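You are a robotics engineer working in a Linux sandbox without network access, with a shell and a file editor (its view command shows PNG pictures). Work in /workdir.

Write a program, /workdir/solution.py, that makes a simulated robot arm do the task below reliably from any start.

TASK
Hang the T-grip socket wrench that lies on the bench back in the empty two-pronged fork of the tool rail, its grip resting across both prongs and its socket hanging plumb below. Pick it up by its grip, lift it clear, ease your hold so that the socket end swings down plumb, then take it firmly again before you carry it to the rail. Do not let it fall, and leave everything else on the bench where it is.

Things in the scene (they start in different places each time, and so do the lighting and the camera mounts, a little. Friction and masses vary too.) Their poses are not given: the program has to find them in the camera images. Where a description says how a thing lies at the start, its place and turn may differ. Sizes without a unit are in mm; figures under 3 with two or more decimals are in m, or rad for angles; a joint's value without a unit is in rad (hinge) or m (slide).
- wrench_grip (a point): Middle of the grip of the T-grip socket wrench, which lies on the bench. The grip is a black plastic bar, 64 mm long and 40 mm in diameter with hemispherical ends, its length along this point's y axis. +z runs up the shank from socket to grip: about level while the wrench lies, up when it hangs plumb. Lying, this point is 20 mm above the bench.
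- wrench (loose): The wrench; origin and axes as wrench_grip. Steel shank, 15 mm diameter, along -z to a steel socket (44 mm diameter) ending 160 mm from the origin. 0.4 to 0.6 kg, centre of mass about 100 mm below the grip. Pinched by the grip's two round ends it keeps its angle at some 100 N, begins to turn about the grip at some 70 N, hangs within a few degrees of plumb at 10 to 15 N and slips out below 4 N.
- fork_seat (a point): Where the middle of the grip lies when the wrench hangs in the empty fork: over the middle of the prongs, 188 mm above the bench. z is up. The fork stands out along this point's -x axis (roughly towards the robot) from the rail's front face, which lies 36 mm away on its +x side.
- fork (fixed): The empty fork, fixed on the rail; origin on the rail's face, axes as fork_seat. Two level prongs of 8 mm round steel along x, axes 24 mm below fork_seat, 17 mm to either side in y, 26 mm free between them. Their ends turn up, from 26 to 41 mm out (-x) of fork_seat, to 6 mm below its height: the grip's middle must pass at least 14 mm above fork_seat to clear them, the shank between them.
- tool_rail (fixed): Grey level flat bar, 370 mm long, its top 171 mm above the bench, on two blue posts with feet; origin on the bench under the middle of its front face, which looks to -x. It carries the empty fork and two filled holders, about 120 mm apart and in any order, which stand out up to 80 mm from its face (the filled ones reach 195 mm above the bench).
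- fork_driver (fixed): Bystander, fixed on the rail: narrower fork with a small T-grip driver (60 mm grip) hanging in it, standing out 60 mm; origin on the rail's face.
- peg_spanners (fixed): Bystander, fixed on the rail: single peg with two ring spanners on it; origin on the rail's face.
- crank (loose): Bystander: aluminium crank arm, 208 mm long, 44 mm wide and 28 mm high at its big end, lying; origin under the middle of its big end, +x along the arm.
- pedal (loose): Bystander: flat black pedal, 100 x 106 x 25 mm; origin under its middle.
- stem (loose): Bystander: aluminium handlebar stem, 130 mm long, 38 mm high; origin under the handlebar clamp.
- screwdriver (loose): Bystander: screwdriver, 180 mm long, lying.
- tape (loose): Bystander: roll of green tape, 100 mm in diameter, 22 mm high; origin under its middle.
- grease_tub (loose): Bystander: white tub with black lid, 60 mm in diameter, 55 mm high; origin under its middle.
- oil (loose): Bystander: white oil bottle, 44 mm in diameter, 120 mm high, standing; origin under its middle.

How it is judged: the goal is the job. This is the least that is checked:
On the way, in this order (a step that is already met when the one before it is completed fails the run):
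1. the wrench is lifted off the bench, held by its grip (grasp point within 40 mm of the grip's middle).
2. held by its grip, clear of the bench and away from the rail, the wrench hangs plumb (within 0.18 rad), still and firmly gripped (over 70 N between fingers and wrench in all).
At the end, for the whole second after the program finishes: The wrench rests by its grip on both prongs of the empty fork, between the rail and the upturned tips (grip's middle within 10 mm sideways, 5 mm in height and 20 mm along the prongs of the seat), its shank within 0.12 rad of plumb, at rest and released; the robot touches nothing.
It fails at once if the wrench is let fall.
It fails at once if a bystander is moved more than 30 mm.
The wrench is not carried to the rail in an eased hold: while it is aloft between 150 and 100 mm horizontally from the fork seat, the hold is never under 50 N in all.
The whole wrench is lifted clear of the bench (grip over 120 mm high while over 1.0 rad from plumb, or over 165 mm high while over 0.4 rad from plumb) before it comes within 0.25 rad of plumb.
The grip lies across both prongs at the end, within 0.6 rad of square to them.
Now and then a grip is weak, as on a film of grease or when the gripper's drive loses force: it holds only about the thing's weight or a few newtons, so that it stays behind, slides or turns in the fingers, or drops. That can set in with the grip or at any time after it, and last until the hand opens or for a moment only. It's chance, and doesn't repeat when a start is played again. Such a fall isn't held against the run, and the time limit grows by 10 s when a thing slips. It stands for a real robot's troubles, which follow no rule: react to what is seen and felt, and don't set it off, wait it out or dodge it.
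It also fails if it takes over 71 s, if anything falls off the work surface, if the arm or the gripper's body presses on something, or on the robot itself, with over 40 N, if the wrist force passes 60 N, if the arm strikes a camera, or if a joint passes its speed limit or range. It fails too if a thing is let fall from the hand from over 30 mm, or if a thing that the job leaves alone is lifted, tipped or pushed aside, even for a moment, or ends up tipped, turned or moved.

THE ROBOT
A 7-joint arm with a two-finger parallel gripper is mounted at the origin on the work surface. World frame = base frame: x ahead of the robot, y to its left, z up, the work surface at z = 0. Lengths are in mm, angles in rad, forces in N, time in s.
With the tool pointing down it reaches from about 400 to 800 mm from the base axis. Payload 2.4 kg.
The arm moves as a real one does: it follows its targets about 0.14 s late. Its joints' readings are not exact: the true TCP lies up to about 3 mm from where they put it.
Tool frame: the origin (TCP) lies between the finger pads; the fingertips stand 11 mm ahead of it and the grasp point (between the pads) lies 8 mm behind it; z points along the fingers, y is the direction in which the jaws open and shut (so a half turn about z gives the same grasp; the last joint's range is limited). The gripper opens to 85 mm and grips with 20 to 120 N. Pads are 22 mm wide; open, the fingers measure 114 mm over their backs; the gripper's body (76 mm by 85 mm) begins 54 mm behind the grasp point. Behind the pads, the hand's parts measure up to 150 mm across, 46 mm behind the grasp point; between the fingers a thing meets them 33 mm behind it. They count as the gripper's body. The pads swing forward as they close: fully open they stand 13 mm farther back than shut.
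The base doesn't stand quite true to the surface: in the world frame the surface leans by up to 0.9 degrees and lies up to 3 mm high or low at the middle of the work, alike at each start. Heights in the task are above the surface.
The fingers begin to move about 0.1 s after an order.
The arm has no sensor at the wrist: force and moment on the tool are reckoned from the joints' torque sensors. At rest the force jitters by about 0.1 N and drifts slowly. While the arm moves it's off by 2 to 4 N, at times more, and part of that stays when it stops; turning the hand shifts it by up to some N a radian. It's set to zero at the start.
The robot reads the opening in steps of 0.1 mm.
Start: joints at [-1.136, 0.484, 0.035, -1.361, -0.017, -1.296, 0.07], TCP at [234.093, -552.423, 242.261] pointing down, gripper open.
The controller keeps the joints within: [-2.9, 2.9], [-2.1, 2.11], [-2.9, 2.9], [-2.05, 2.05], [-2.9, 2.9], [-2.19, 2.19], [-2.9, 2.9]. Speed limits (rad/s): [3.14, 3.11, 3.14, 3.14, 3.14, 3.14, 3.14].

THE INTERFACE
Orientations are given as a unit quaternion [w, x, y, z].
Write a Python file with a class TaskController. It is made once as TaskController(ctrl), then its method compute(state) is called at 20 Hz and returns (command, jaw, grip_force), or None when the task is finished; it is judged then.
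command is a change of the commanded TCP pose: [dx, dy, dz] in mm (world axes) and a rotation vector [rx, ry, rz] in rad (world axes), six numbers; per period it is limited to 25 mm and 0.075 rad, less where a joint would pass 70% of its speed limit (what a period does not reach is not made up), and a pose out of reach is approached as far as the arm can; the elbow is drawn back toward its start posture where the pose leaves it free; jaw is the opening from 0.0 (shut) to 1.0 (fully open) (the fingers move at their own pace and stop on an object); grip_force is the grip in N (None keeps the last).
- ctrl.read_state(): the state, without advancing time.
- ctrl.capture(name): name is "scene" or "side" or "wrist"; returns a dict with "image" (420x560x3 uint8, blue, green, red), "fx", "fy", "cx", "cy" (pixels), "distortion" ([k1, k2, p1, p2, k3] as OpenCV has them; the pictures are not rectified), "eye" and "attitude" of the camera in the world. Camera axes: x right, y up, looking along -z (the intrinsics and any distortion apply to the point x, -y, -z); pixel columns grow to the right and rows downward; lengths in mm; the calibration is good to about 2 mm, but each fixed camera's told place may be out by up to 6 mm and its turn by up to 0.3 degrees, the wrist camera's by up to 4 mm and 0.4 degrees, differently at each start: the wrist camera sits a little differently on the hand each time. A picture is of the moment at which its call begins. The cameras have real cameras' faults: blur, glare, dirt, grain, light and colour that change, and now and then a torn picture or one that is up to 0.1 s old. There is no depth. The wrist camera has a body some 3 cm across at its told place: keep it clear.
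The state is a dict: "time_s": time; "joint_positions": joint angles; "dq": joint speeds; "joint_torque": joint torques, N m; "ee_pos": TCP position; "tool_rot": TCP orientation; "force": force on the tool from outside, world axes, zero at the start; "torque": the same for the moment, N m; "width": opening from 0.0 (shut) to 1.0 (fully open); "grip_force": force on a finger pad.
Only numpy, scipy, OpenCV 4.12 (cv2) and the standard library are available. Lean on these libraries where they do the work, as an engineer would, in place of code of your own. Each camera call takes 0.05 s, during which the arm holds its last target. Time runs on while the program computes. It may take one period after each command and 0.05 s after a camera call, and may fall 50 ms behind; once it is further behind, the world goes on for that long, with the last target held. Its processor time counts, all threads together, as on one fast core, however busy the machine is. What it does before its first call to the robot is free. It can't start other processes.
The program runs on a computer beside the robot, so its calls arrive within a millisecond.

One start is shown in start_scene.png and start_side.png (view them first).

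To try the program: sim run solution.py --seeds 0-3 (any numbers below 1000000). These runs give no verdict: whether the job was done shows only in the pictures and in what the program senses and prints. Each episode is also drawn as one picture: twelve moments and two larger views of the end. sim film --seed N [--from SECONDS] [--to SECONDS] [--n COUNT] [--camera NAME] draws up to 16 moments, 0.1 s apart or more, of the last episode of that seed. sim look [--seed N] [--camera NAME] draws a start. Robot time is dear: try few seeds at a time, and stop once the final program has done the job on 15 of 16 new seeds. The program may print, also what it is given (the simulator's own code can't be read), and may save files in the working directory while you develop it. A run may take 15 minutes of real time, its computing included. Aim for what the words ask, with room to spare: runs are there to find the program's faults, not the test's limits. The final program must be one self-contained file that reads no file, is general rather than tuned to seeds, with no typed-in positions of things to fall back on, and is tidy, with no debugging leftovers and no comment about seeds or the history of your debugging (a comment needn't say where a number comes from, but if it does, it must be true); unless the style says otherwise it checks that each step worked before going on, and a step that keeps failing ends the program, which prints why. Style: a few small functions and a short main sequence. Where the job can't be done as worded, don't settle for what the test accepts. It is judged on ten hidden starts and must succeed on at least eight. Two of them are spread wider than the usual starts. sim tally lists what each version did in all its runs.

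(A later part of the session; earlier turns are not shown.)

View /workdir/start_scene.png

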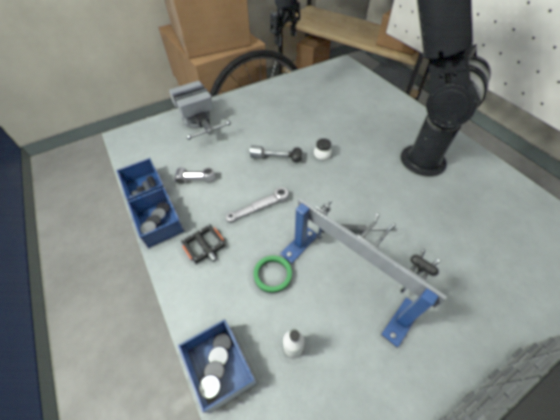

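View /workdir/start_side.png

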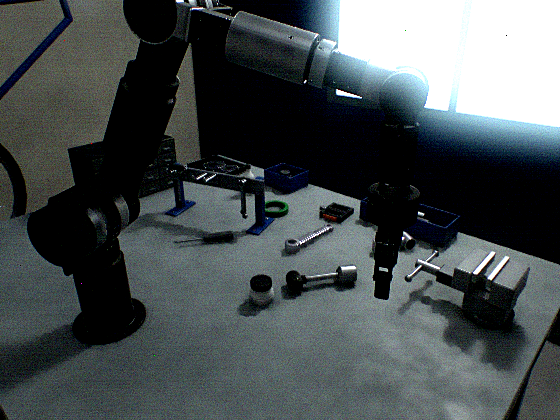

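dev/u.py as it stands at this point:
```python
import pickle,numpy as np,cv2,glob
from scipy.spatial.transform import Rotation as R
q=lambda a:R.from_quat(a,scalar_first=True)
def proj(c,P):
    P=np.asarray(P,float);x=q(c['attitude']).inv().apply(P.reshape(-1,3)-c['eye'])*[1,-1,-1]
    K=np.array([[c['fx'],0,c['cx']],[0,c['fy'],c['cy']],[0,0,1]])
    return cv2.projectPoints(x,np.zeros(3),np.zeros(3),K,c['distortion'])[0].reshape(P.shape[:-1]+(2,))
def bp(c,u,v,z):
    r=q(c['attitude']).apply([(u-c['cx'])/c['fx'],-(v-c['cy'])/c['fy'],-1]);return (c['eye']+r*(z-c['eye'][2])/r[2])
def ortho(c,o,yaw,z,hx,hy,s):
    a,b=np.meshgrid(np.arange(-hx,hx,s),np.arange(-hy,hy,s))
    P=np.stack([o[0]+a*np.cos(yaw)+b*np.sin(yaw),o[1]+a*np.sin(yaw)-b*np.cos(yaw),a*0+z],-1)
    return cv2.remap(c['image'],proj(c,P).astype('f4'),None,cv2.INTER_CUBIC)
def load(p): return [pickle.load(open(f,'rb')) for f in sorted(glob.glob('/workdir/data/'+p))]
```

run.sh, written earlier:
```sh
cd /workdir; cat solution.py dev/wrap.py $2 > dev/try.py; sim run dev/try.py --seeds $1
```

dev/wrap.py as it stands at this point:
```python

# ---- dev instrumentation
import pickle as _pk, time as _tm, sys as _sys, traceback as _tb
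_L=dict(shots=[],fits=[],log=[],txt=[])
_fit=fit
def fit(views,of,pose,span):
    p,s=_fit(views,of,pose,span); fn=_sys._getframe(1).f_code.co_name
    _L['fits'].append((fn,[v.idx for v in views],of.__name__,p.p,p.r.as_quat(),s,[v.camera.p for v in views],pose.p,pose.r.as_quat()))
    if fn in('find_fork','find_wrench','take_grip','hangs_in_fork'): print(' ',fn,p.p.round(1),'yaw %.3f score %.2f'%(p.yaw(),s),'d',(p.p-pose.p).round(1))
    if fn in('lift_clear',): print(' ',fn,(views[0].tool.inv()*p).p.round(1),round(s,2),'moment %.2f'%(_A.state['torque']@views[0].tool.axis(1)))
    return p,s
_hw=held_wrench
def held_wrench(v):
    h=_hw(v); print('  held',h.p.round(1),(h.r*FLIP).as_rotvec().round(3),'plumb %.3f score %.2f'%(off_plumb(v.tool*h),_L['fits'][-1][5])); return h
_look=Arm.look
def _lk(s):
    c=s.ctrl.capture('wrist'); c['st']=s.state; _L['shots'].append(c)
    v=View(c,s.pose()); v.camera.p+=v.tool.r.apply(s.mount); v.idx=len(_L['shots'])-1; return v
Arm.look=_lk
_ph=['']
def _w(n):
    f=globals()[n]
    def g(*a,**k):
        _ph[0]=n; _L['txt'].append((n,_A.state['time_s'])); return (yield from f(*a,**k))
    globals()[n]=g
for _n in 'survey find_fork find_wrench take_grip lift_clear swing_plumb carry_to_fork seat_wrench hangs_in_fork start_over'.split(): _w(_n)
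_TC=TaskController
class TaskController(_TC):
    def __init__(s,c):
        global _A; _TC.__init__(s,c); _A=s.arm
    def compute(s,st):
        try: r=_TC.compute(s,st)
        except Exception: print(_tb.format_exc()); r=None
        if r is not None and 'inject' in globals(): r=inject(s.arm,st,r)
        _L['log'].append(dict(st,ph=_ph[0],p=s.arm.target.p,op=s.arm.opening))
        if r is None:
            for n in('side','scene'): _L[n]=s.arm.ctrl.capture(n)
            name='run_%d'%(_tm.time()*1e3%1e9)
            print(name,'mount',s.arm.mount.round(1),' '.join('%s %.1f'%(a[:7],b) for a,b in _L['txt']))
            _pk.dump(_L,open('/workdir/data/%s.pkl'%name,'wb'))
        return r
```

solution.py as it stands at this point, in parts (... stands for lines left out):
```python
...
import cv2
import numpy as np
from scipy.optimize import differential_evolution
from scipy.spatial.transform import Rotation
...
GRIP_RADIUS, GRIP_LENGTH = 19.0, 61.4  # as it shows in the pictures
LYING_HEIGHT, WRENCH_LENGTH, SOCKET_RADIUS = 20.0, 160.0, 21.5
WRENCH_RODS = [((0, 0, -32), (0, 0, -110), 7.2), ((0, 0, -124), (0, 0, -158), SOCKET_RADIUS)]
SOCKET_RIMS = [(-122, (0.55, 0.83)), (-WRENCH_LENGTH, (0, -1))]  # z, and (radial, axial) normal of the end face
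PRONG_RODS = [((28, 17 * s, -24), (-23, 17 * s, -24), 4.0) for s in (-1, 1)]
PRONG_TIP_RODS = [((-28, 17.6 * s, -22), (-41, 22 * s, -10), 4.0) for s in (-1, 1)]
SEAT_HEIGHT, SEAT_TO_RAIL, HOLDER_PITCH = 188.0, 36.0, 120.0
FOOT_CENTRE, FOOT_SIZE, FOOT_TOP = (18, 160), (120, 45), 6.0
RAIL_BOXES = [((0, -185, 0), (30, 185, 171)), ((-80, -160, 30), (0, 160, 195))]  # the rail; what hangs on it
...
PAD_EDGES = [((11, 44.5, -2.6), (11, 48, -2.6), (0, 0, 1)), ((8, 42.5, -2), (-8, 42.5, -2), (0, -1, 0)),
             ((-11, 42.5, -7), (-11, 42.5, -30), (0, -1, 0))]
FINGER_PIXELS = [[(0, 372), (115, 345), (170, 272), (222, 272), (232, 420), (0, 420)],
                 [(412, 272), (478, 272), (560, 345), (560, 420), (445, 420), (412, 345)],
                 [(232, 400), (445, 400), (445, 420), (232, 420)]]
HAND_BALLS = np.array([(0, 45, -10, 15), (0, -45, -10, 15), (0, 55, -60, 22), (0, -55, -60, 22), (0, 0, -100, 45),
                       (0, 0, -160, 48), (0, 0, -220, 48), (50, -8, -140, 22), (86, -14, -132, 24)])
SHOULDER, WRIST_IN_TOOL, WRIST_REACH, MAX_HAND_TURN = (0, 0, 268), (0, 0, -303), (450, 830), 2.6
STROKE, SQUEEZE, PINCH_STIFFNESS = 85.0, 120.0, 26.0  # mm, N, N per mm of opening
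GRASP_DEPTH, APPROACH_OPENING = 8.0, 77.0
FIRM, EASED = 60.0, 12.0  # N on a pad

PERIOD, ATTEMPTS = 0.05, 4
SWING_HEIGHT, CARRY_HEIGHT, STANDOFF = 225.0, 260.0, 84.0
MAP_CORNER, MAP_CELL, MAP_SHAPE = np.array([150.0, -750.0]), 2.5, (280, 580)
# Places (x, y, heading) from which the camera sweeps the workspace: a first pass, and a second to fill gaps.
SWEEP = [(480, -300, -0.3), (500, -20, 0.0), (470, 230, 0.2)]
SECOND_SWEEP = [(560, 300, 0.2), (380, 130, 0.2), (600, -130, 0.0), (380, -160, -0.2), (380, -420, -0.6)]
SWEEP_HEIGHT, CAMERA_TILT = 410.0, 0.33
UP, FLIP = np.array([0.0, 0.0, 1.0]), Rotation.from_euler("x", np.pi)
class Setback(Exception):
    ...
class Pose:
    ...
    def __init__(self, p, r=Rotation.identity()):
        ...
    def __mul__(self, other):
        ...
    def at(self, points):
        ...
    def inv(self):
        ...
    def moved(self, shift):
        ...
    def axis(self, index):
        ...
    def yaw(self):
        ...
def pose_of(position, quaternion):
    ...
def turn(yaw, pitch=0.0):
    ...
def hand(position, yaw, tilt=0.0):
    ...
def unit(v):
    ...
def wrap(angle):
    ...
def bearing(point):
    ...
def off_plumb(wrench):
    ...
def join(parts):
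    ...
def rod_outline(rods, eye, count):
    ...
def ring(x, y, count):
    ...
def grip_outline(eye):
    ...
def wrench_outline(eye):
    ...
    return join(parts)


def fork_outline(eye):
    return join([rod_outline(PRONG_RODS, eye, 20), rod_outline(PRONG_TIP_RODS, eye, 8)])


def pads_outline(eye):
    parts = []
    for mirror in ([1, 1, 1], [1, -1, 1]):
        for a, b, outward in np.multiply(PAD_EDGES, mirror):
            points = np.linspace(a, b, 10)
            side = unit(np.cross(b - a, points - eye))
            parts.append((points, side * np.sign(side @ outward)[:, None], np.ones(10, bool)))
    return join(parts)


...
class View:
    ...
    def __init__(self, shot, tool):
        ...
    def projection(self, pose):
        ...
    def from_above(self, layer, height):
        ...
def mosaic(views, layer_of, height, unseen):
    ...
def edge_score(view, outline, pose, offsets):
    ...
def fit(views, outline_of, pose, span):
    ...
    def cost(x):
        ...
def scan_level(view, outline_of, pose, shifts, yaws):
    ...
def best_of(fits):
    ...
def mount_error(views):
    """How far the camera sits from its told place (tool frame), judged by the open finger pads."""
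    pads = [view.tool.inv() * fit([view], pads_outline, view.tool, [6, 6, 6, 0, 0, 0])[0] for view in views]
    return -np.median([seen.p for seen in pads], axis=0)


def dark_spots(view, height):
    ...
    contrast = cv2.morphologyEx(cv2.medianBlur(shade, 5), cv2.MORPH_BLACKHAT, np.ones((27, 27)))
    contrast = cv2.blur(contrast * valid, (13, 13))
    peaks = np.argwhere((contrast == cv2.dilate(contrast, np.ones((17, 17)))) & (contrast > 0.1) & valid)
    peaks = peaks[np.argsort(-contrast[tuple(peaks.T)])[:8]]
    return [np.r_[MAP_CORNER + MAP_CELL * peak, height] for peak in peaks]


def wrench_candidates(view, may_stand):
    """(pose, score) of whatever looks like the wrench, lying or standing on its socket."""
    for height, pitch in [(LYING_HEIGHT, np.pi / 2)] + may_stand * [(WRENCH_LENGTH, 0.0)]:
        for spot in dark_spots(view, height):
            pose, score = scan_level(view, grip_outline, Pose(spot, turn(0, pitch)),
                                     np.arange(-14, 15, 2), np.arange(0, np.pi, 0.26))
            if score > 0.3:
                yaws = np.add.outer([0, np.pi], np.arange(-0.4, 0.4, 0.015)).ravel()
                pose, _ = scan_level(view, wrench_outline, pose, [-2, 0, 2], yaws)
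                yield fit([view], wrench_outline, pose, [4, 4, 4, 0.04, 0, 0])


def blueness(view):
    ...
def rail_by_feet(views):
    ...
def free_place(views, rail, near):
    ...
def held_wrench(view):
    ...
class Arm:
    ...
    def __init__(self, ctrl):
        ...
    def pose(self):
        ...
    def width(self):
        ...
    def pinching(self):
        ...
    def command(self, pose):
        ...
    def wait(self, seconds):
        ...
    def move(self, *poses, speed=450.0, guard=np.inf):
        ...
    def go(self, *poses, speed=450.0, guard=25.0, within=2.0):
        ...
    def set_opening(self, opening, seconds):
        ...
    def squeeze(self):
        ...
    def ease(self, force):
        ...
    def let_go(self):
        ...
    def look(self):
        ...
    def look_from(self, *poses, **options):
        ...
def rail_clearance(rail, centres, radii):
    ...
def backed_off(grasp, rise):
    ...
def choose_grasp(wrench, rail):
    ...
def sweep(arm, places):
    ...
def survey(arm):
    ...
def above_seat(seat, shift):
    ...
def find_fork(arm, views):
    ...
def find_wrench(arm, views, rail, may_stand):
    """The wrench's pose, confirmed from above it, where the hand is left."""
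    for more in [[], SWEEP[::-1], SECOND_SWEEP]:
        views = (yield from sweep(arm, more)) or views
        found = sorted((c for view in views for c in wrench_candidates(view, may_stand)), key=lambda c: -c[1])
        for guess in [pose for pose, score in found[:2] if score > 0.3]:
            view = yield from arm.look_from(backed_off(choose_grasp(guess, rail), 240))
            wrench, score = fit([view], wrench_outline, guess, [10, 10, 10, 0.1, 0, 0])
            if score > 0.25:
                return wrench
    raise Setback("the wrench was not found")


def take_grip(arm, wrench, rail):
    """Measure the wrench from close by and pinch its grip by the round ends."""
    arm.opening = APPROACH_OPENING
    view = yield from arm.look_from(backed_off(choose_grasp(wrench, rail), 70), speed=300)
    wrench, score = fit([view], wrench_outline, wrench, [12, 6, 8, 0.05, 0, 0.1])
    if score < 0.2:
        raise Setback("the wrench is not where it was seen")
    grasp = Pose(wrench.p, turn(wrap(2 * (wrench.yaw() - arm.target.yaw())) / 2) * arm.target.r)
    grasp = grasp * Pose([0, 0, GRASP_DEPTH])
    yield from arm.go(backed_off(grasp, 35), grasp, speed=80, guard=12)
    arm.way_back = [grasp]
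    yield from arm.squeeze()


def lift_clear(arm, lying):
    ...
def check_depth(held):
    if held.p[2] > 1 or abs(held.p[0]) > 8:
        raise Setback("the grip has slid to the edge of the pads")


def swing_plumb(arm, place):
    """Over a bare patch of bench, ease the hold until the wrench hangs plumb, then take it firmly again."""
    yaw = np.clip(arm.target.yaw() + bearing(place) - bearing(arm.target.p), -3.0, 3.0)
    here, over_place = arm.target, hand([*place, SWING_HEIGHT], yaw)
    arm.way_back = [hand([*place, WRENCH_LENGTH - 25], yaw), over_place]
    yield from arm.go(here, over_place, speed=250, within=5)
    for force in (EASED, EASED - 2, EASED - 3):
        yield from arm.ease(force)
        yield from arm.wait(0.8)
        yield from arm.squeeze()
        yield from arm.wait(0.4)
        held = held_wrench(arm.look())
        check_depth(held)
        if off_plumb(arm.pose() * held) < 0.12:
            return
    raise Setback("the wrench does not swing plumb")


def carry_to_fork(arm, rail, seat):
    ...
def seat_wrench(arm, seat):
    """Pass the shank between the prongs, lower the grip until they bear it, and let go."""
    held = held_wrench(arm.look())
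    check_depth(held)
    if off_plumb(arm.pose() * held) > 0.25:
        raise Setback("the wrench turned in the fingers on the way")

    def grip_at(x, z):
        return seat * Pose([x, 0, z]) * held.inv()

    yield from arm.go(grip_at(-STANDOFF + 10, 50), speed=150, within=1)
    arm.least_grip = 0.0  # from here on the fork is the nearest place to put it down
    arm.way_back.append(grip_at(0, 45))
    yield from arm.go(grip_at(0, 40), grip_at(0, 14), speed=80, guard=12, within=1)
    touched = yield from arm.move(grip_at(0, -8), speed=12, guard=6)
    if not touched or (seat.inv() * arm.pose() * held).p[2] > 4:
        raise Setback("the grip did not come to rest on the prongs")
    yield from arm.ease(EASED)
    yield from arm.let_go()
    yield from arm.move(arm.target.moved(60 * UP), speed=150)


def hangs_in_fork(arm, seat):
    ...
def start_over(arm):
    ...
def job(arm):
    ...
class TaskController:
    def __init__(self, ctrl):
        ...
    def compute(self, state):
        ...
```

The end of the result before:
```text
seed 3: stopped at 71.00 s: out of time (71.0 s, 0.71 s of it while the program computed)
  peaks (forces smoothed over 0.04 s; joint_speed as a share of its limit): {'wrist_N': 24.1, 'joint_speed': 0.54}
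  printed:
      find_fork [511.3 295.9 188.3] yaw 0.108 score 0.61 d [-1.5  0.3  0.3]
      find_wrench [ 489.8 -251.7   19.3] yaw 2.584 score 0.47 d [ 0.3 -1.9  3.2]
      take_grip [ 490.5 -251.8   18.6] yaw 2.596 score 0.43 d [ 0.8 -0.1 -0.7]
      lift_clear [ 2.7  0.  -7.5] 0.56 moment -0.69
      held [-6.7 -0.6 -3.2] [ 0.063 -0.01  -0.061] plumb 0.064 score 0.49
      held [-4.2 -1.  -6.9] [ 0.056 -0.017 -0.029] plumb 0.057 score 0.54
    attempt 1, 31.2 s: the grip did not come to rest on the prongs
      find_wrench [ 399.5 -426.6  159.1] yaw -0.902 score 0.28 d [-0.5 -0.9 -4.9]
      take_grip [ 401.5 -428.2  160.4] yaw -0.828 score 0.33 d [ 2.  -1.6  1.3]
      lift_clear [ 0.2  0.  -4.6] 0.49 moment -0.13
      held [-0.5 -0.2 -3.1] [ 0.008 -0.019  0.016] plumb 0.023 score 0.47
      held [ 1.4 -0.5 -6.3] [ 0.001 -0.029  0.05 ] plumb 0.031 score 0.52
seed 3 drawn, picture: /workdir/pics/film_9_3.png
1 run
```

```bash
cd /workdir; sed -i "s/        if r is None:$/        if st['time_s']>globals().get('TMAX',79) or (_ph[0]=='start_over' and globals().get('STOP')): r=None\n        if r is None:/" dev/wrap.py; echo "STOP=1" > dev/stop.py; bash dev/run.sh 3 dev/stop.py
cat > dev/lg.py <<'E'
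import sys;sys.path.insert(0,'/workdir')
from u import *
import solution as S
def get(n): return pickle.load(open(sorted(glob.glob('/workdir/data/run_%s*'%n))[-1],'rb'))
def show(L,t0,t1,k=1):
    for l in [l for l in L['log'] if t0<=l['time_s']<=t1][::k]:
        print('%.2f %s'%(l['time_s'],l['ph'][:5]),l['ee_pos'].round(1),(l['p']-l['ee_pos']).round(1),'op %.2f w %.2f gf %.1f'%(l['op'],l['width']*85,l['grip_force']),l['force'].round(1),l['torque'].round(2))
def pic(L,i,s=1):
    c=L['shots'][i]; v=S.View(c,S.pose_of(c['st']['ee_pos'],c['st']['tool_rot'])); im=cv2.resize(c['image'],None,fx=s,fy=s,interpolation=cv2.INTER_CUBIC); im=cv2.convertScaleAbs(im,alpha=130/im.mean())
    F=[f for f in L['fits'] if i in f[1] and f[2]!='pads_outline']
    if F:
        f=F[-1] if F[-1][0] not in('wrench_candidates','<genexpr>') else max(F,key=lambda f:f[5]); v.camera.p=f[6][f[1].index(i)]; pose=S.Pose(f[3],R.from_quat(f[4]))
        P=getattr(S,f[2])(pose.inv().at(v.camera.p))[0];h=np.c_[P,np.ones(len(P))]@v.projection(pose).T
        for p in h[:,:2]/h[:,2:]: cv2.circle(im,tuple(np.round((p+.5)*s-.5).astype(int).tolist()),1,(0,0,255),-1)
        cv2.putText(im,'%d %s %.2f'%(i,f[0],f[5]),(5,15),0,.5,(0,255,255))
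    return im
def sheet(ims,n=3):
    ims=ims+[ims[0]*0]*(-len(ims)%n); cv2.imwrite('/workdir/dev/m.png',np.vstack([np.hstack(ims[i:i+n]) for i in range(0,len(ims),n)]))
E
cd dev; python3 -c "
from lg import *
L=get('');t={a:b for a,b in L['txt']};print(t)
show(L,t['swing_plumb']+1,t['carry_to_fork'],3);show(L,t['seat_wrench'],99,2)
sheet([pic(L,i) for i in range(2,len(L['shots']))]+[L['side']['image']])"
```

View /workdir/dev/m.png

```text
seed 3: ran (32.87 s, 0.77 s of it while the program computed)
  peaks (forces smoothed over 0.04 s; joint_speed as a share of its limit): {'wrist_N': 24.35, 'joint_speed': 0.53}
  printed:
      find_fork [511.3 295.9 188.2] yaw 0.107 score 0.61 d [-1.5  0.2  0.2]
      find_wrench [ 488.9 -251.5   15.9] yaw 2.587 score 0.48 d [-0.6 -1.7 -0.2]
      take_grip [ 490.8 -251.8   18.8] yaw 2.596 score 0.44 d [ 1.9 -0.3  2.9]
      lift_clear [ 2.5  0.  -7. ] 0.55 moment -0.67
      held [-6.6 -0.5 -3.8] [ 0.062 -0.006 -0.043] plumb 0.062 score 0.49
      held [-5.9 -0.8 -5.8] [ 0.054 -0.002 -0.051] plumb 0.053 score 0.54
    attempt 1, 31.5 s: the grip did not come to rest on the prongs
    run_218208183 mount [-0.4 -0.7  3.5] survey 0.0 find_fo 4.2 find_wr 6.4 take_gr 8.6 lift_cl 12.1 swing_p 14.0 carry_t 22.0 seat_wr 26.8 start_o 31.5
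seed 3 drawn, picture: /workdir/pics/film_10_3.png
1 run
{'survey': 0.0, 'find_fork': 4.15, 'find_wrench': 6.4083, 'take_grip': 8.6083, 'lift_clear': 12.1083, 'swing_plumb': 13.9583, 'carry_to_fork': 21.9583, 'seat_wrench': 26.8167, 'start_over': 31.4667}
14.96 swing [ 474.  -281.6  225.6] [ -6.8 -11.2  -0.6] op 0.00 w 58.94 gf 129.7 [-2.   0.8 -7.8] [0.05 0.71 0.  ]
15.11 swing [ 468.6 -291.1  225.6] [ -7.3 -12.1  -0.6] op 0.00 w 58.94 gf 129.7 [ 0.2 -0.4 -5.9] [-0.11  0.51 -0.02]
15.26 swing [ 462.8 -301.4  225.7] [ -7.8 -12.7  -0.7] op 0.00 w 58.94 gf 129.7 [-2.   1.8 -7.3] [-0.05  0.65  0.09]
15.41 swing [ 456.8 -312.3  225.7] [ -8.2 -12.9  -0.7] op 0.00 w 58.94 gf 129.7 [-1.6 -1.3 -7.7] [-0.38  0.63 -0.04]
15.56 swing [ 450.7 -323.7  225.8] [ -8.6 -12.9  -0.8] op 0.00 w 58.94 gf 129.7 [-1.7 -2.5 -6.6] [-0.52  0.53 -0.05]
15.71 swing [ 444.3 -335.   225.8] [ -8.5 -12.7  -0.8] op 0.00 w 58.94 gf 129.7 [-0.7 -1.1 -7.3] [-0.5   0.42 -0.01]
15.86 swing [ 437.5 -346.   225.8] [ -8.  -12.6  -0.8] op 0.00 w 58.94 gf 129.7 [-3.5 -0.9 -8.1] [-0.58  0.48  0.08]
16.01 swing [ 430.7 -356.6  226. ] [ -7.1 -12.4  -1. ] op 0.00 w 58.94 gf 129.7 [-2.4 -2.1 -8.8] [-0.74  0.35  0.05]
16.16 swing [ 424.8 -367.2  226.3] [ -6.8 -11.5  -1.3] op 0.00 w 58.94 gf 129.7 [-2.2 -2.1 -6.7] [-0.67  0.19  0.05]
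16.31 swing [ 419.2 -377.   226.2] [ -6.2 -10.3  -1.2] op 0.00 w 58.94 gf 129.7 [-1.3 -3.3 -7.1] [-0.76  0.05  0.05]
16.46 swing [ 414.1 -386.   226.3] [-5.5 -9.  -1.3] op 0.00 w 58.94 gf 129.7 [-3.3 -3.3 -6.7] [-0.75  0.07  0.14]
16.61 swing [ 409.7 -393.9  226.3] [-4.6 -7.4 -1.3] op 0.00 w 58.94 gf 129.7 [-2.5 -1.9 -6.9] [-0.64 -0.06  0.13]
16.76 swing [ 405.9 -400.5  226.3] [-3.5 -5.5 -1.3] op 0.00 w 58.94 gf 129.7 [-4.3 -2.9 -7.3] [-0.68  0.03  0.22]
16.91 swing [ 403.1 -406.   226.5] [-2.5 -3.  -1.5] op 0.00 w 58.94 gf 129.7 [-3.3 -1.2 -5.1] [-0.49 -0.05  0.16]
17.06 swing [ 401.9 -409.8  226. ] [-1.9 -0.2 -1. ] op 0.00 w 58.94 gf 129.7 [-0.9 -2.3 -6.4] [-0.57 -0.26  0.09]
17.21 swing [ 401.3 -410.7  225.8] [-1.3  0.7 -0.8] op 0.00 w 58.94 gf 129.7 [-0.3 -1.9 -6. ] [-0.51 -0.31  0.06]
17.36 swing [ 400.  -411.   225.8] [ 0.   1.  -0.8] op 0.00 w 58.94 gf 129.7 [-1.6 -2.  -5.4] [-0.52 -0.22  0.1 ]
17.51 swing [ 400.1 -410.4  225.7] [-0.1  0.4 -0.7] op 59.39 w 58.94 gf 129.7 [-1.3 -2.2 -6.3] [-0.52 -0.26  0.1 ]
17.66 swing [ 400.2 -410.1  225.7] [-0.2  0.1 -0.7] op 59.84 w 59.64 gf 99.3 [-1.4 -2.4 -6. ] [-0.51 -0.24  0.09]
17.81 swing [ 400.2 -410.   225.7] [-0.2 -0.  -0.7] op 60.29 w 60.07 gf 84.8 [-1.2 -1.9 -6.2] [-0.52 -0.26  0.07]
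17.96 swing [ 400.1 -410.   225.6] [-0.1 -0.  -0.6] op 60.74 w 60.49 gf 71.2 [-1.  -1.9 -5.8] [-0.5  -0.28  0.07]
18.11 swing [ 399.9 -410.1  225.6] [ 0.1  0.1 -0.6] op 61.19 w 60.92 gf 58.0 [-1.4 -2.5 -5.5] [-0.48 -0.23  0.07]
18.26 swing [ 399.6 -410.   225.7] [ 0.4 -0.  -0.7] op 61.58 w 61.34 gf 45.3 [-1.  -2.8 -4.5] [-0.3  -0.09  0.07]
18.41 swing [ 399.3 -409.7  225.4] [ 0.7 -0.3 -0.4] op 61.84 w 61.62 gf 33.5 [ 0.2 -4.1 -7. ] [-0.34 -0.14  0.08]
18.56 swing [ 399.3 -409.7  225.5] [ 0.7 -0.3 -0.5] op 61.98 w 61.90 gf 21.8 [ 1.7 -5.9 -5.5] [-0.61 -0.33  0.06]
18.71 swing [ 399.3 -409.7  225.4] [ 0.7 -0.3 -0.4] op 62.06 w 62.05 gf 18.6 [ 0.7 -4.3 -6.2] [-0.27 -0.08  0.06]
18.86 swing [ 399.1 -409.5  225.4] [ 0.9 -0.5 -0.4] op 62.12 w 62.05 gf 17.5 [ 0.1 -2.4 -6.1] [0.02 0.12 0.03]
19.01 swing [ 399.1 -409.5  225.4] [ 0.9 -0.5 -0.4] op 62.17 w 62.19 gf 16.5 [ 0.5 -3.7 -6.2] [-0.24 -0.06  0.06]
19.16 swing [ 399.1 -409.6  225.5] [ 0.9 -0.4 -0.5] op 62.21 w 62.19 gf 15.7 [ 1.  -4.3 -6.2] [-0.38 -0.19  0.08]
19.31 swing [ 399.1 -409.5  225.4] [ 0.9 -0.5 -0.4] op 62.24 w 62.19 gf 14.9 [-0.1 -3.3 -5.8] [-0.08  0.09  0.07]
19.46 swing [ 399.1 -409.5  225.4] [ 0.9 -0.5 -0.4] op 62.27 w 62.33 gf 14.4 [ 0.1 -3.5 -5.7] [-0.16  0.02  0.06]
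19.61 swing [ 399.1 -409.6  225.5] [ 0.9 -0.4 -0.5] op 62.29 w 62.33 gf 14.0 [ 0.5 -4.5 -5.6] [-0.37 -0.14  0.07]
19.76 swing [ 399.1 -409.5  225.4] [ 0.9 -0.5 -0.4] op 62.31 w 62.33 gf 13.6 [ 0.3 -3.8 -5.8] [-0.18  0.01  0.05]
19.91 swing [ 399.1 -409.5  225.4] [ 0.9 -0.5 -0.4] op 62.32 w 62.33 gf 13.3 [ 0.  -3.2 -5.6] [-0.1   0.05  0.05]
20.06 swing [ 399.1 -409.6  225.4] [ 0.9 -0.4 -0.4] op 62.33 w 62.33 gf 13.1 [ 0.4 -3.6 -5.4] [-0.26 -0.08  0.06]
20.21 swing [ 399.1 -409.6  225.4] [ 0.9 -0.4 -0.4] op 62.34 w 62.33 gf 12.9 [ 0.1 -3.8 -5.3] [-0.23 -0.03  0.08]
20.36 swing [ 399.1 -409.5  225.4] [ 0.9 -0.5 -0.4] op 62.34 w 62.33 gf 12.8 [-0.6 -3.1 -5.6] [-0.09  0.1   0.07]
20.51 swing [ 399.1 -409.6  225.4] [ 0.9 -0.4 -0.4] op 62.34 w 62.33 gf 12.8 [-0.4 -3.5 -5.4] [-0.21 -0.01  0.07]
20.66 swing [ 399.1 -409.6  225.5] [ 0.9 -0.4 -0.5] op 62.34 w 62.33 gf 12.9 [-0.1 -3.9 -5.7] [-0.26 -0.06  0.06]
20.81 swing [ 399.1 -409.5  225.4] [ 0.9 -0.5 -0.4] op 62.34 w 62.33 gf 12.8 [-0.3 -3.2 -5.7] [-0.15  0.07  0.07]
20.96 swing [ 399.1 -409.5  225.4] [ 0.9 -0.5 -0.4] op 0.00 w 62.33 gf 12.8 [-0.6 -3.3 -5.6] [-0.15  0.05  0.09]
21.11 swing [ 399.1 -409.6  225.5] [ 0.9 -0.4 -0.5] op 0.00 w 58.23 gf 131.1 [ 0.3 -4.7 -7.7] [-0.46 -0.2   0.1 ]
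21.26 swing [ 399.1 -409.5  225.5] [ 0.9 -0.5 -0.5] op 0.00 w 57.95 gf 128.9 [-1.  -3.6 -5.3] [-0.18  0.08  0.12]
21.41 swing [ 399.1 -409.5  225.5] [ 0.9 -0.5 -0.5] op 0.00 w 57.95 gf 128.9 [-0.7 -4.  -5.5] [-0.19  0.05  0.11]
21.56 swing [ 399.1 -409.5  225.5] [ 0.9 -0.5 -0.5] op 0.00 w 57.95 gf 128.9 [-0.7 -3.8 -5.3] [-0.2   0.05  0.12]
21.71 swing [ 399.1 -409.6  225.5] [ 0.9 -0.4 -0.5] op 0.00 w 57.95 gf 128.9 [-0.6 -3.9 -5.4] [-0.2   0.05  0.11]
21.86 swing [ 399.1 -409.6  225.5] [ 0.9 -0.4 -0.5] op 0.00 w 57.95 gf 128.9 [-0.6 -3.8 -5.3] [-0.19  0.05  0.1 ]
26.82 seat_ [428.  286.3 261. ] [ 0.4  0.6 -1.7] op 0.00 w 57.95 gf 129.0 [-1.5 -1.5 -7.4] [-0.12  0.17 -0.07]
27.02 seat_ [427.9 286.5 260.8] [ 4.   0.4 -7.7] op 0.00 w 57.95 gf 129.0 [-1.7 -1.4 -6.6] [-0.1   0.14 -0.05]
27.12 seat_ [428.7 286.9 258.5] [  8.3   0.1 -14.4] op 0.00 w 57.95 gf 129.0 [-2.7 -0.2 -6.1] [ 0.02  0.28 -0.02]
27.22 seat_ [432.9 286.8 251.9] [  8.7   0.3 -16. ] op 0.00 w 57.95 gf 129.0 [-2.7 -0.5 -6.8] [ 0.02  0.22 -0.03]
27.32 seat_ [437.7 286.9 242.9] [  5.9   0.2 -10.5] op 0.00 w 57.95 gf 128.9 [-3.1 -1.4 -6.6] [-0.04  0.21 -0.11]
27.42 seat_ [441.2 287.  235.4] [ 2.4  0.1 -2.9] op 0.00 w 57.95 gf 128.9 [-2.9 -0.9 -7.9] [ 0.02  0.23 -0.07]
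27.52 seat_ [442.7 287.1 232.6] [ 0.9 -0.  -0.1] op 0.00 w 57.95 gf 128.9 [-3.6 -0.2 -8. ] [ 0.09  0.28 -0.05]
27.62 seat_ [443.4 287.1 233. ] [ 0.3  0.  -0.5] op 0.00 w 57.95 gf 129.0 [-2.4 -1.1 -7.9] [ 0.06  0.24 -0.06]
27.72 seat_ [444.  286.7 233.7] [ 0.5  0.5 -1.3] op 0.00 w 57.95 gf 129.0 [-2.  -2.  -7.9] [-0.02  0.21 -0.1 ]
27.82 seat_ [444.1 286.8 233.7] [ 2.6  0.6 -1.6] op 0.00 w 57.95 gf 129.0 [-2.7 -2.2 -7.8] [-0.03  0.29 -0.11]
27.92 seat_ [445.2 287.2 233.3] [ 5.   0.7 -1.8] op 0.00 w 57.95 gf 129.0 [-2.7 -2.3 -6.6] [-0.04  0.23 -0.12]
28.02 seat_ [448.  287.7 232.9] [ 7.   0.6 -1.9] op 0.00 w 57.95 gf 129.0 [-2.6 -2.4 -7. ] [-0.05  0.24 -0.11]
28.12 seat_ [451.7 288.1 232.2] [ 9.   0.8 -2.1] op 0.00 w 57.95 gf 129.0 [-3.4 -1.2 -7.1] [ 0.03  0.28 -0.07]
28.22 seat_ [456.2 288.8 231.4] [10.9  0.8 -2.2] op 0.00 w 57.95 gf 129.0 [-2.7 -1.5 -6.1] [-0.02  0.21 -0.1 ]
28.32 seat_ [461.6 290.  230.6] [12.5  0.4 -2.3] op 0.00 w 57.95 gf 129.0 [-1.6 -1.3 -7.9] [ 0.03  0.21 -0.07]
28.42 seat_ [468.1 290.7 229.7] [13.5  0.5 -2.4] op 0.00 w 57.95 gf 129.0 [-1.9 -0.2 -6.8] [ 0.09  0.19 -0.03]
28.52 seat_ [475.2 291.2 228.7] [14.1  0.8 -2.4] op 0.00 w 57.95 gf 129.0 [-1.6 -0.6 -6. ] [ 0.06  0.12 -0.05]
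28.62 seat_ [482.7 291.9 227.6] [14.5  0.9 -2.4] op 0.00 w 57.95 gf 129.0 [-1.8 -0.2 -7.6] [ 0.08  0.18 -0.02]
28.72 seat_ [490.5 292.6 226.5] [14.4  1.1 -2.4] op 0.00 w 57.95 gf 129.0 [-3.4 -0.5 -7.1] [ 0.07  0.28 -0.07]
28.82 seat_ [498.4 293.2 225.5] [13.9  1.3 -2.4] op 0.00 w 57.95 gf 129.0 [-2.4  0.9 -7.8] [0.16 0.22 0.01]
28.92 seat_ [506.2 293.9 224.5] [11.1  1.1 -4.2] op 0.00 w 57.95 gf 129.0 [-2.1 -0.9 -7.9] [ 0.07  0.2  -0.06]
29.02 seat_ [513.3 294.7 223.1] [ 3.9  0.3 -9.4] op 0.00 w 57.95 gf 129.0 [-0.6 -0.7 -5.9] [ 0.09  0.01 -0.05]
29.12 seat_ [516.6 294.6 219.1] [  0.6   0.4 -11.1] op 0.00 w 57.95 gf 128.9 [-3.5  0.2 -6.9] [ 0.12  0.26 -0.03]
29.22 seat_ [518.2 294.1 214. ] [ -1.    1.  -10.8] op 0.00 w 57.95 gf 129.0 [-1.2 -0.6 -7.2] [ 0.07  0.12 -0.03]
29.32 seat_ [518.1 293.6 208.5] [-0.9  1.4 -8.9] op 0.00 w 57.95 gf 128.9 [-4.  -0.9 -5.9] [ 0.01  0.26 -0.08]
29.42 seat_ [517.6 294.1 203.7] [-0.4  0.9 -6.4] op 0.00 w 57.95 gf 129.0 [-0.7 -0.4 -5.1] [ 0.07  0.03 -0.02]
29.52 seat_ [517.4 294.6 200.2] [-0.2  0.5 -3.8] op 0.00 w 57.95 gf 129.0 [-0.5 -0.6 -6.6] [ 0.07  0.05 -0.02]
29.62 seat_ [517.2 294.8 198.2] [-0.   0.3 -1.7] op 0.00 w 57.95 gf 128.9 [-0.6  0.5 -6. ] [ 0.11  0.02 -0.  ]
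29.72 seat_ [517.2 294.9 197.4] [ 0.   0.1 -1. ] op 0.00 w 57.95 gf 129.0 [-0.3  0.  -5.5] [0.1  0.02 0.  ]
29.82 seat_ [517.1 294.9 197.2] [ 0.1  0.2 -0.7] op 0.00 w 57.95 gf 128.9 [-0.6  0.3 -5.2] [ 0.09  0.03 -0.01]
29.92 seat_ [516.9 294.8 197. ] [ 0.3  0.2 -0.6] op 0.00 w 57.95 gf 128.9 [-0.4  0.  -4.9] [ 0.08  0.01 -0.01]
30.02 seat_ [516.8 294.7 196.8] [ 0.5  0.3 -0.6] op 0.00 w 57.95 gf 129.0 [-0.2  0.1 -4.7] [ 0.09 -0.02 -0.  ]
30.12 seat_ [516.6 294.6 196.5] [ 0.6  0.4 -0.7] op 0.00 w 57.95 gf 129.0 [-0.4 -0.3 -4.4] [ 0.07 -0.01 -0.02]
30.22 seat_ [516.6 294.6 196.2] [ 0.6  0.4 -1. ] op 0.00 w 57.95 gf 129.0 [-0.8 -0.2 -4.8] [ 0.05 -0.   -0.04]
30.32 seat_ [516.9 294.8 196. ] [ 0.3  0.2 -1.4] op 0.00 w 57.95 gf 129.0 [-0.5 -1.1 -5.3] [ 0.05  0.01 -0.04]
30.42 seat_ [517.1 294.9 195.6] [ 0.2  0.1 -1.8] op 0.00 w 57.95 gf 129.0 [-0.4 -0.9 -5.9] [ 0.04  0.06 -0.04]
30.52 seat_ [517.2 295.  195.1] [ 0.   0.1 -2.1] op 0.00 w 57.95 gf 129.0 [-1.5 -0.7 -6.6] [ 0.05  0.12 -0.06]
30.62 seat_ [517.4 295.1 194.6] [-0.2 -0.1 -2.5] op 0.00 w 57.95 gf 129.0 [-1.6 -0.8 -6.9] [ 0.04  0.13 -0.05]
30.72 seat_ [517.7 295.3 194. ] [-0.4 -0.3 -2.8] op 0.00 w 57.95 gf 129.0 [-2.  -0.2 -5.9] [ 0.07  0.12 -0.03]
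30.82 seat_ [517.9 295.4 193.2] [-0.7 -0.4 -3.2] op 0.00 w 57.95 gf 129.0 [-1.6  0.1 -5.8] [ 0.1   0.1  -0.03]
30.92 seat_ [517.6 295.3 192. ] [-0.4 -0.2 -3. ] op 0.00 w 57.95 gf 128.9 [-1.9 -0.3 -5.3] [ 0.07  0.12 -0.04]
31.02 seat_ [517.4 295.1 190.7] [-0.2 -0.1 -2.9] op 0.00 w 57.95 gf 129.0 [-2.2  0.2 -5.4] [ 0.11  0.13 -0.02]
31.12 seat_ [517.3 295.1 189.5] [-0.1 -0.  -2.8] op 0.00 w 57.95 gf 129.0 [-1.5 -0.8 -6.2] [ 0.07  0.11 -0.03]
31.22 seat_ [517.3 295.  188.3] [-0.   0.  -2.8] op 0.00 w 57.95 gf 129.0 [-1.3 -0.4 -5.6] [ 0.05  0.08 -0.05]
31.32 seat_ [517.2 295.  187.2] [-0.   0.  -2.9] op 0.00 w 57.95 gf 129.2 [-2.4 -0.5 -2. ] [-0.01  0.27 -0.08]
31.42 seat_ [517.4 295.  187. ] [0. 0. 0.] op 0.00 w 57.95 gf 130.0 [-3.9 -0.8  3.6] [-0.22  0.59 -0.09]
```

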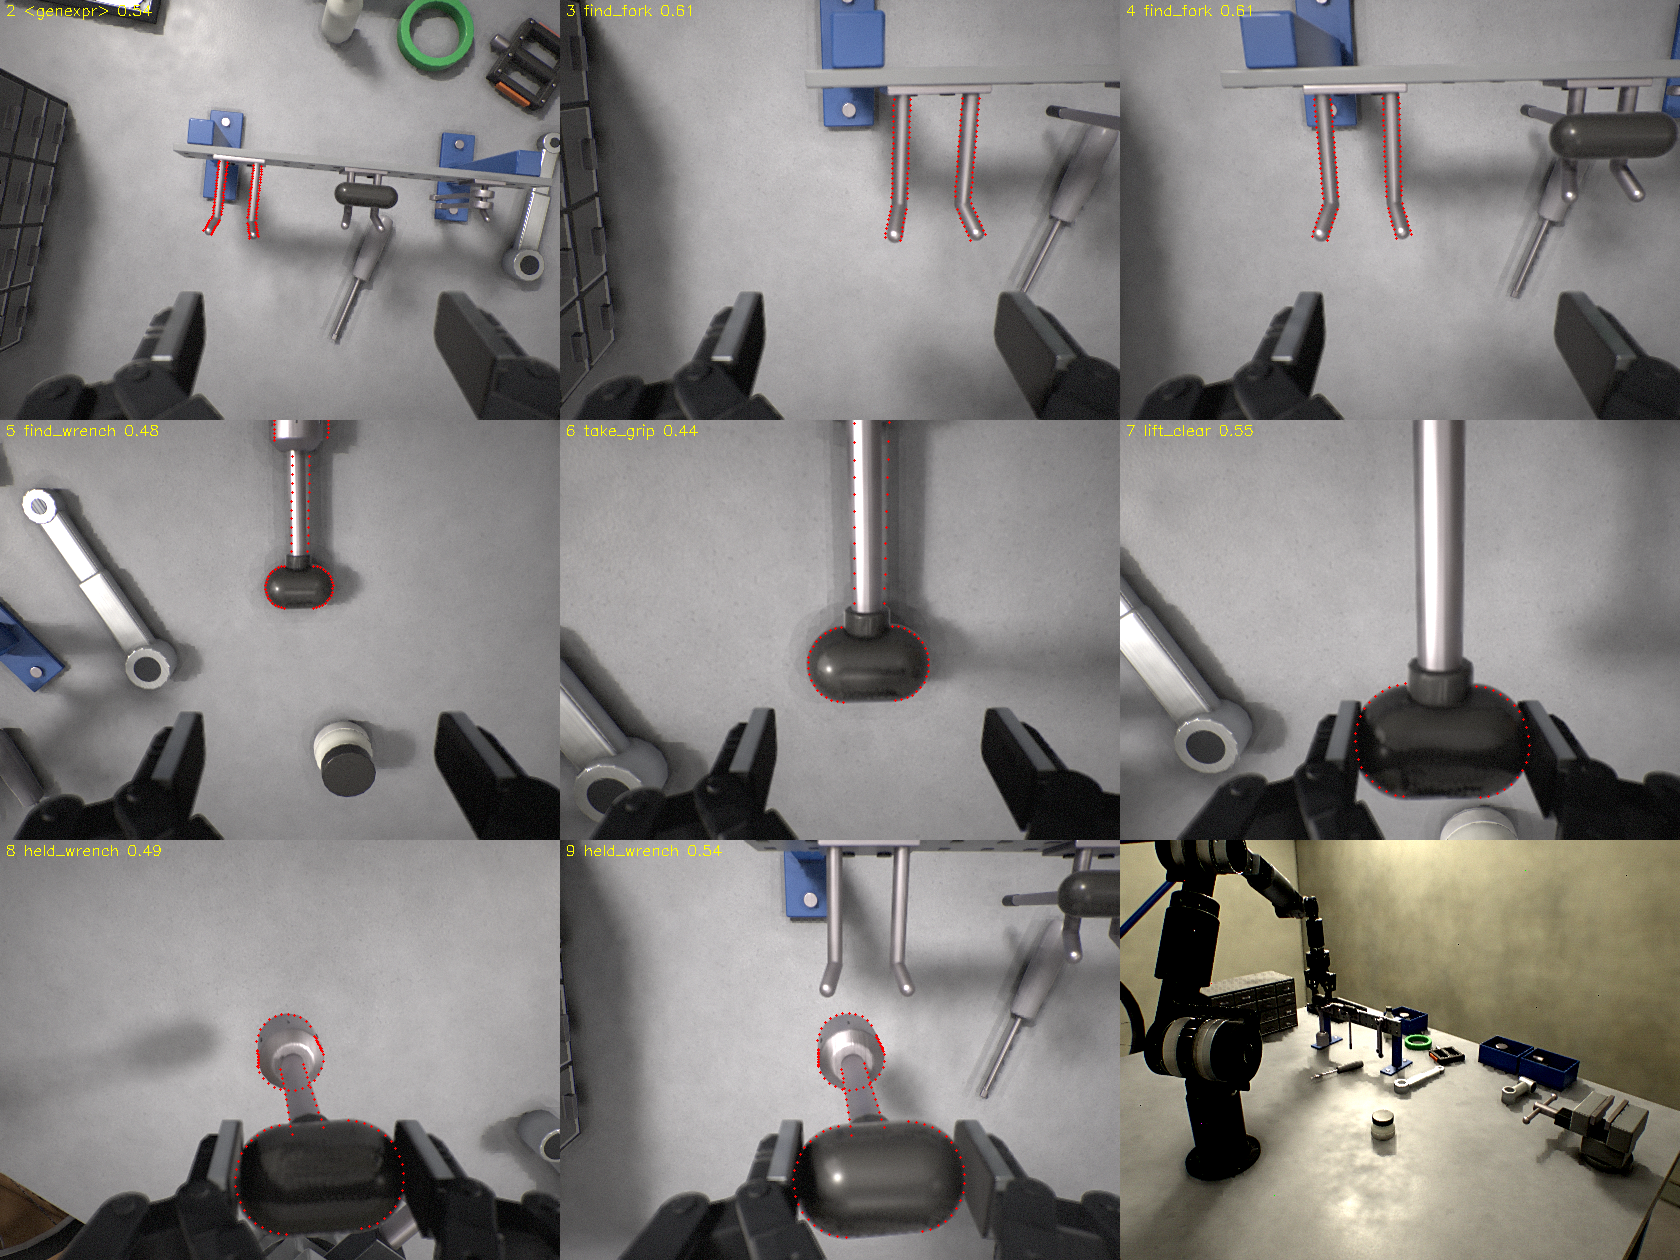

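```bash
cd /workdir; python3 - <<'E'
s=open('solution.py').read()
def rep(a,b):
    global s
    assert s.count(a)==1,a
    s=s.replace(a,b)
rep('''    yaw = np.clip(arm.target.yaw() + bearing(place) - bearing(arm.target.p), -3.0, 3.0)
    here, over_place = arm.target, hand([*place, SWING_HEIGHT], yaw)
''','''    yaw = np.clip(bearing(arm.target.axis(0)) + bearing(place) - bearing(arm.target.p), -3.0, 3.0)
    over_place = hand([*place, SWING_HEIGHT], yaw)
''')
rep("arm.go(here, over_place,","arm.go(over_place,")
rep("held).p[2] > 4:","held).p[2] > 10:")
rep("grasp = Pose(wrench.p, turn(","grasp = Pose(wrench.p + ROLL_ALLOWANCE * wrench.axis(2) * [1, 1, 0],\n                 turn(")
rep("FIRM, EASED =","ROLL_ALLOWANCE = 3.0  # as the wrench swings down, its grip rolls across the pads, away from where the shank was\nFIRM, EASED =")
rep("abs(held.p[0]) > 8","abs(held.p[0]) > 9")
open('solution.py','w').write(s)
s=open('dev/wrap.py').read()
s=s.replace("    h=_hw(v);","""    if _ph[0]=='seat_wrench':
        seat=_sys._getframe(1).f_locals['seat']; p,sc=_fit([v],fork_outline,seat,[6,5,0,0,0,.05]); print('  refork',(seat.inv()*p).p.round(1),round(sc,2))
    h=_hw(v);""")
s=s.replace("_ph=['']","""_ph=['']
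_ease=Arm.ease
def _e(s,f):
    l=_sys._getframe(1).f_locals
    if 'seat' in l: print('  touch',(l['seat'].inv()*s.pose()*l['held']).p.round(1),s.state['force'].round(1))
    return (yield from _ease(s,f))
Arm.ease=_e""")
open('dev/wrap.py','w').write(s)
E
bash dev/run.sh 0-3 dev/stop.py
```

```text
seed 0: ran (35.21 s, 0.91 s of it while the program computed)
  peaks (forces smoothed over 0.04 s; joint_speed as a share of its limit): {'wrist_N': 23.27, 'joint_speed': 0.64}
  printed:
      find_fork [460.  112.8 184.4] yaw 0.000 score 0.54 d [-0.1 -1.  -3.6]
      find_wrench [565.9   1.8  17.8] yaw 1.093 score 0.54 d [-3.1 -1.4  1.1]
      take_grip [567.3   2.6  20. ] yaw 1.089 score 0.29 d [1.4 0.8 2.2]
      lift_clear [  0.9   0.  -11.4] 0.63 moment -2.16
      held [ 8.1 -0.9  0.4] [ 0.011 -0.037 -0.101] plumb 0.037 score 0.49
      refork [ 0.4 -0.4  0. ] 0.57
      held [ 8.8 -0.6 -0.7] [ 0.016 -0.038 -0.042] plumb 0.040 score 0.52
      touch [ 0.4 -0.   7.3] [-9.2 -2.2  6. ]
      hangs_in_fork [457.4 112.  189.9] yaw 0.025 score 0.66 d [-2.6 -0.8  5.6]
    attempt 1, 33.8 s: the wrench is not seen in the fork
    run_218358053 mount [ 2.1 -1.9  3. ] survey 0.0 find_fo 4.2 find_wr 6.5 take_gr 8.4 lift_cl 12.0 swing_p 14.0 carry_t 21.4 seat_wr 24.3 hangs_i 33.0 start_o 33.8
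seed 1: ran (14.11 s, 0.81 s of it while the program computed)
  peaks (forces smoothed over 0.04 s; joint_speed as a share of its limit): {'wrist_N': 17.36, 'joint_speed': 0.23}
  printed:
      find_fork [495.6 272.7 188.7] yaw 0.397 score 0.65 d [-1.6  0.6  0.7]
      find_wrench [ 477.8 -422.9   18.3] yaw -0.544 score 0.56 d [ 0.5 -1.9  0.6]
      take_grip [ 479.3 -423.2   17.8] yaw -0.547 score 0.32 d [ 1.5 -0.4 -0.5]
    attempt 1, 12.7 s: no firm hold on the grip
    run_218317793 mount [1.2 2.  2.5] survey 0.0 find_fo 4.2 find_wr 6.3 take_gr 9.2 start_o 12.7
seed 2: ran (36.29 s, 1.09 s of it while the program computed)
  peaks (forces smoothed over 0.04 s; joint_speed as a share of its limit): {'wrist_N': 19.58, 'joint_speed': 0.37}
  printed:
      find_fork [450.1 -23.3 184.9] yaw 0.021 score 0.54 d [-0.9 -0.2 -3.1]
      find_wrench [ 414.3 -445.6   19.3] yaw -2.962 score 0.34 d [ 2.3 -1.1  1.8]
      take_grip [ 415.8 -444.8   17.7] yaw -2.954 score 0.35 d [ 1.4  0.9 -1.6]
      lift_clear [ 6.2  0.  -8. ] 0.51 moment -0.55
      held [-4.2 -0.6 -3.9] [ 0.082 -0.037 -0.043] plumb 0.090 score 0.42
      refork [ 0.1 -0.8  0. ] 0.49
      held [-4.   0.1 -4.4] [ 0.089 -0.035 -0.106] plumb 0.096 score 0.48
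      touch [ 0.1 -0.2  5.9] [-0.9  2.7  5.2]
      hangs_in_fork [446.9 -24.5 189.7] yaw -0.047 score 0.59 d [-3.2 -1.3  4.8]
    the wrench hangs in the fork
    run_218360568 mount [ 3.  -1.1  1.6] survey 0.0 find_fo 4.3 find_wr 7.0 take_gr 9.0 lift_cl 12.5 swing_p 14.4 carry_t 20.3 seat_wr 22.7 hangs_i 32.0
seed 3: ran (37.07 s, 0.97 s of it while the program computed)
  peaks (forces smoothed over 0.04 s; joint_speed as a share of its limit): {'wrist_N': 25.01, 'joint_speed': 0.28}
  printed:
      find_fork [511.3 295.9 188.3] yaw 0.109 score 0.61 d [-1.6  0.2  0.3]
      find_wrench [ 488.9 -251.5   15.9] yaw 2.587 score 0.48 d [-0.6 -1.7 -0.1]
      take_grip [ 491.  -251.8   19.2] yaw 2.595 score 0.44 d [ 2.1 -0.3  3.3]
      lift_clear [ 5.5  0.  -7.9] 0.53 moment -0.67
      held [-5.7  0.3 -1.1] [ 0.054 -0.062  0.055] plumb 0.081 score 0.47
      refork [ 0.  -0.3  0. ] 0.59
      held [-2.6 -1.  -5. ] [ 0.055 -0.07  -0.041] plumb 0.087 score 0.52
      touch [0.3 0.  5.7] [-3.2 -0.1  1.9]
      hangs_in_fork [508.2 294.3 191. ] yaw 0.138 score 0.71 d [-3.1 -1.6  2.7]
    the wrench hangs in the fork
    run_218363206 mount [-0.4 -0.7  3.5] survey 0.0 find_fo 4.2 find_wr 6.5 take_gr 8.9 lift_cl 12.4 swing_p 14.2 carry_t 20.3 seat_wr 24.2 hangs_i 32.8
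seed 0 drawn, picture: /workdir/pics/film_14_0.png
seed 1 drawn, picture: /workdir/pics/film_14_1.png
seed 2 drawn, picture: /workdir/pics/film_14_2.png
seed 3 drawn, picture: /workdir/pics/film_14_3.png
4 run
```

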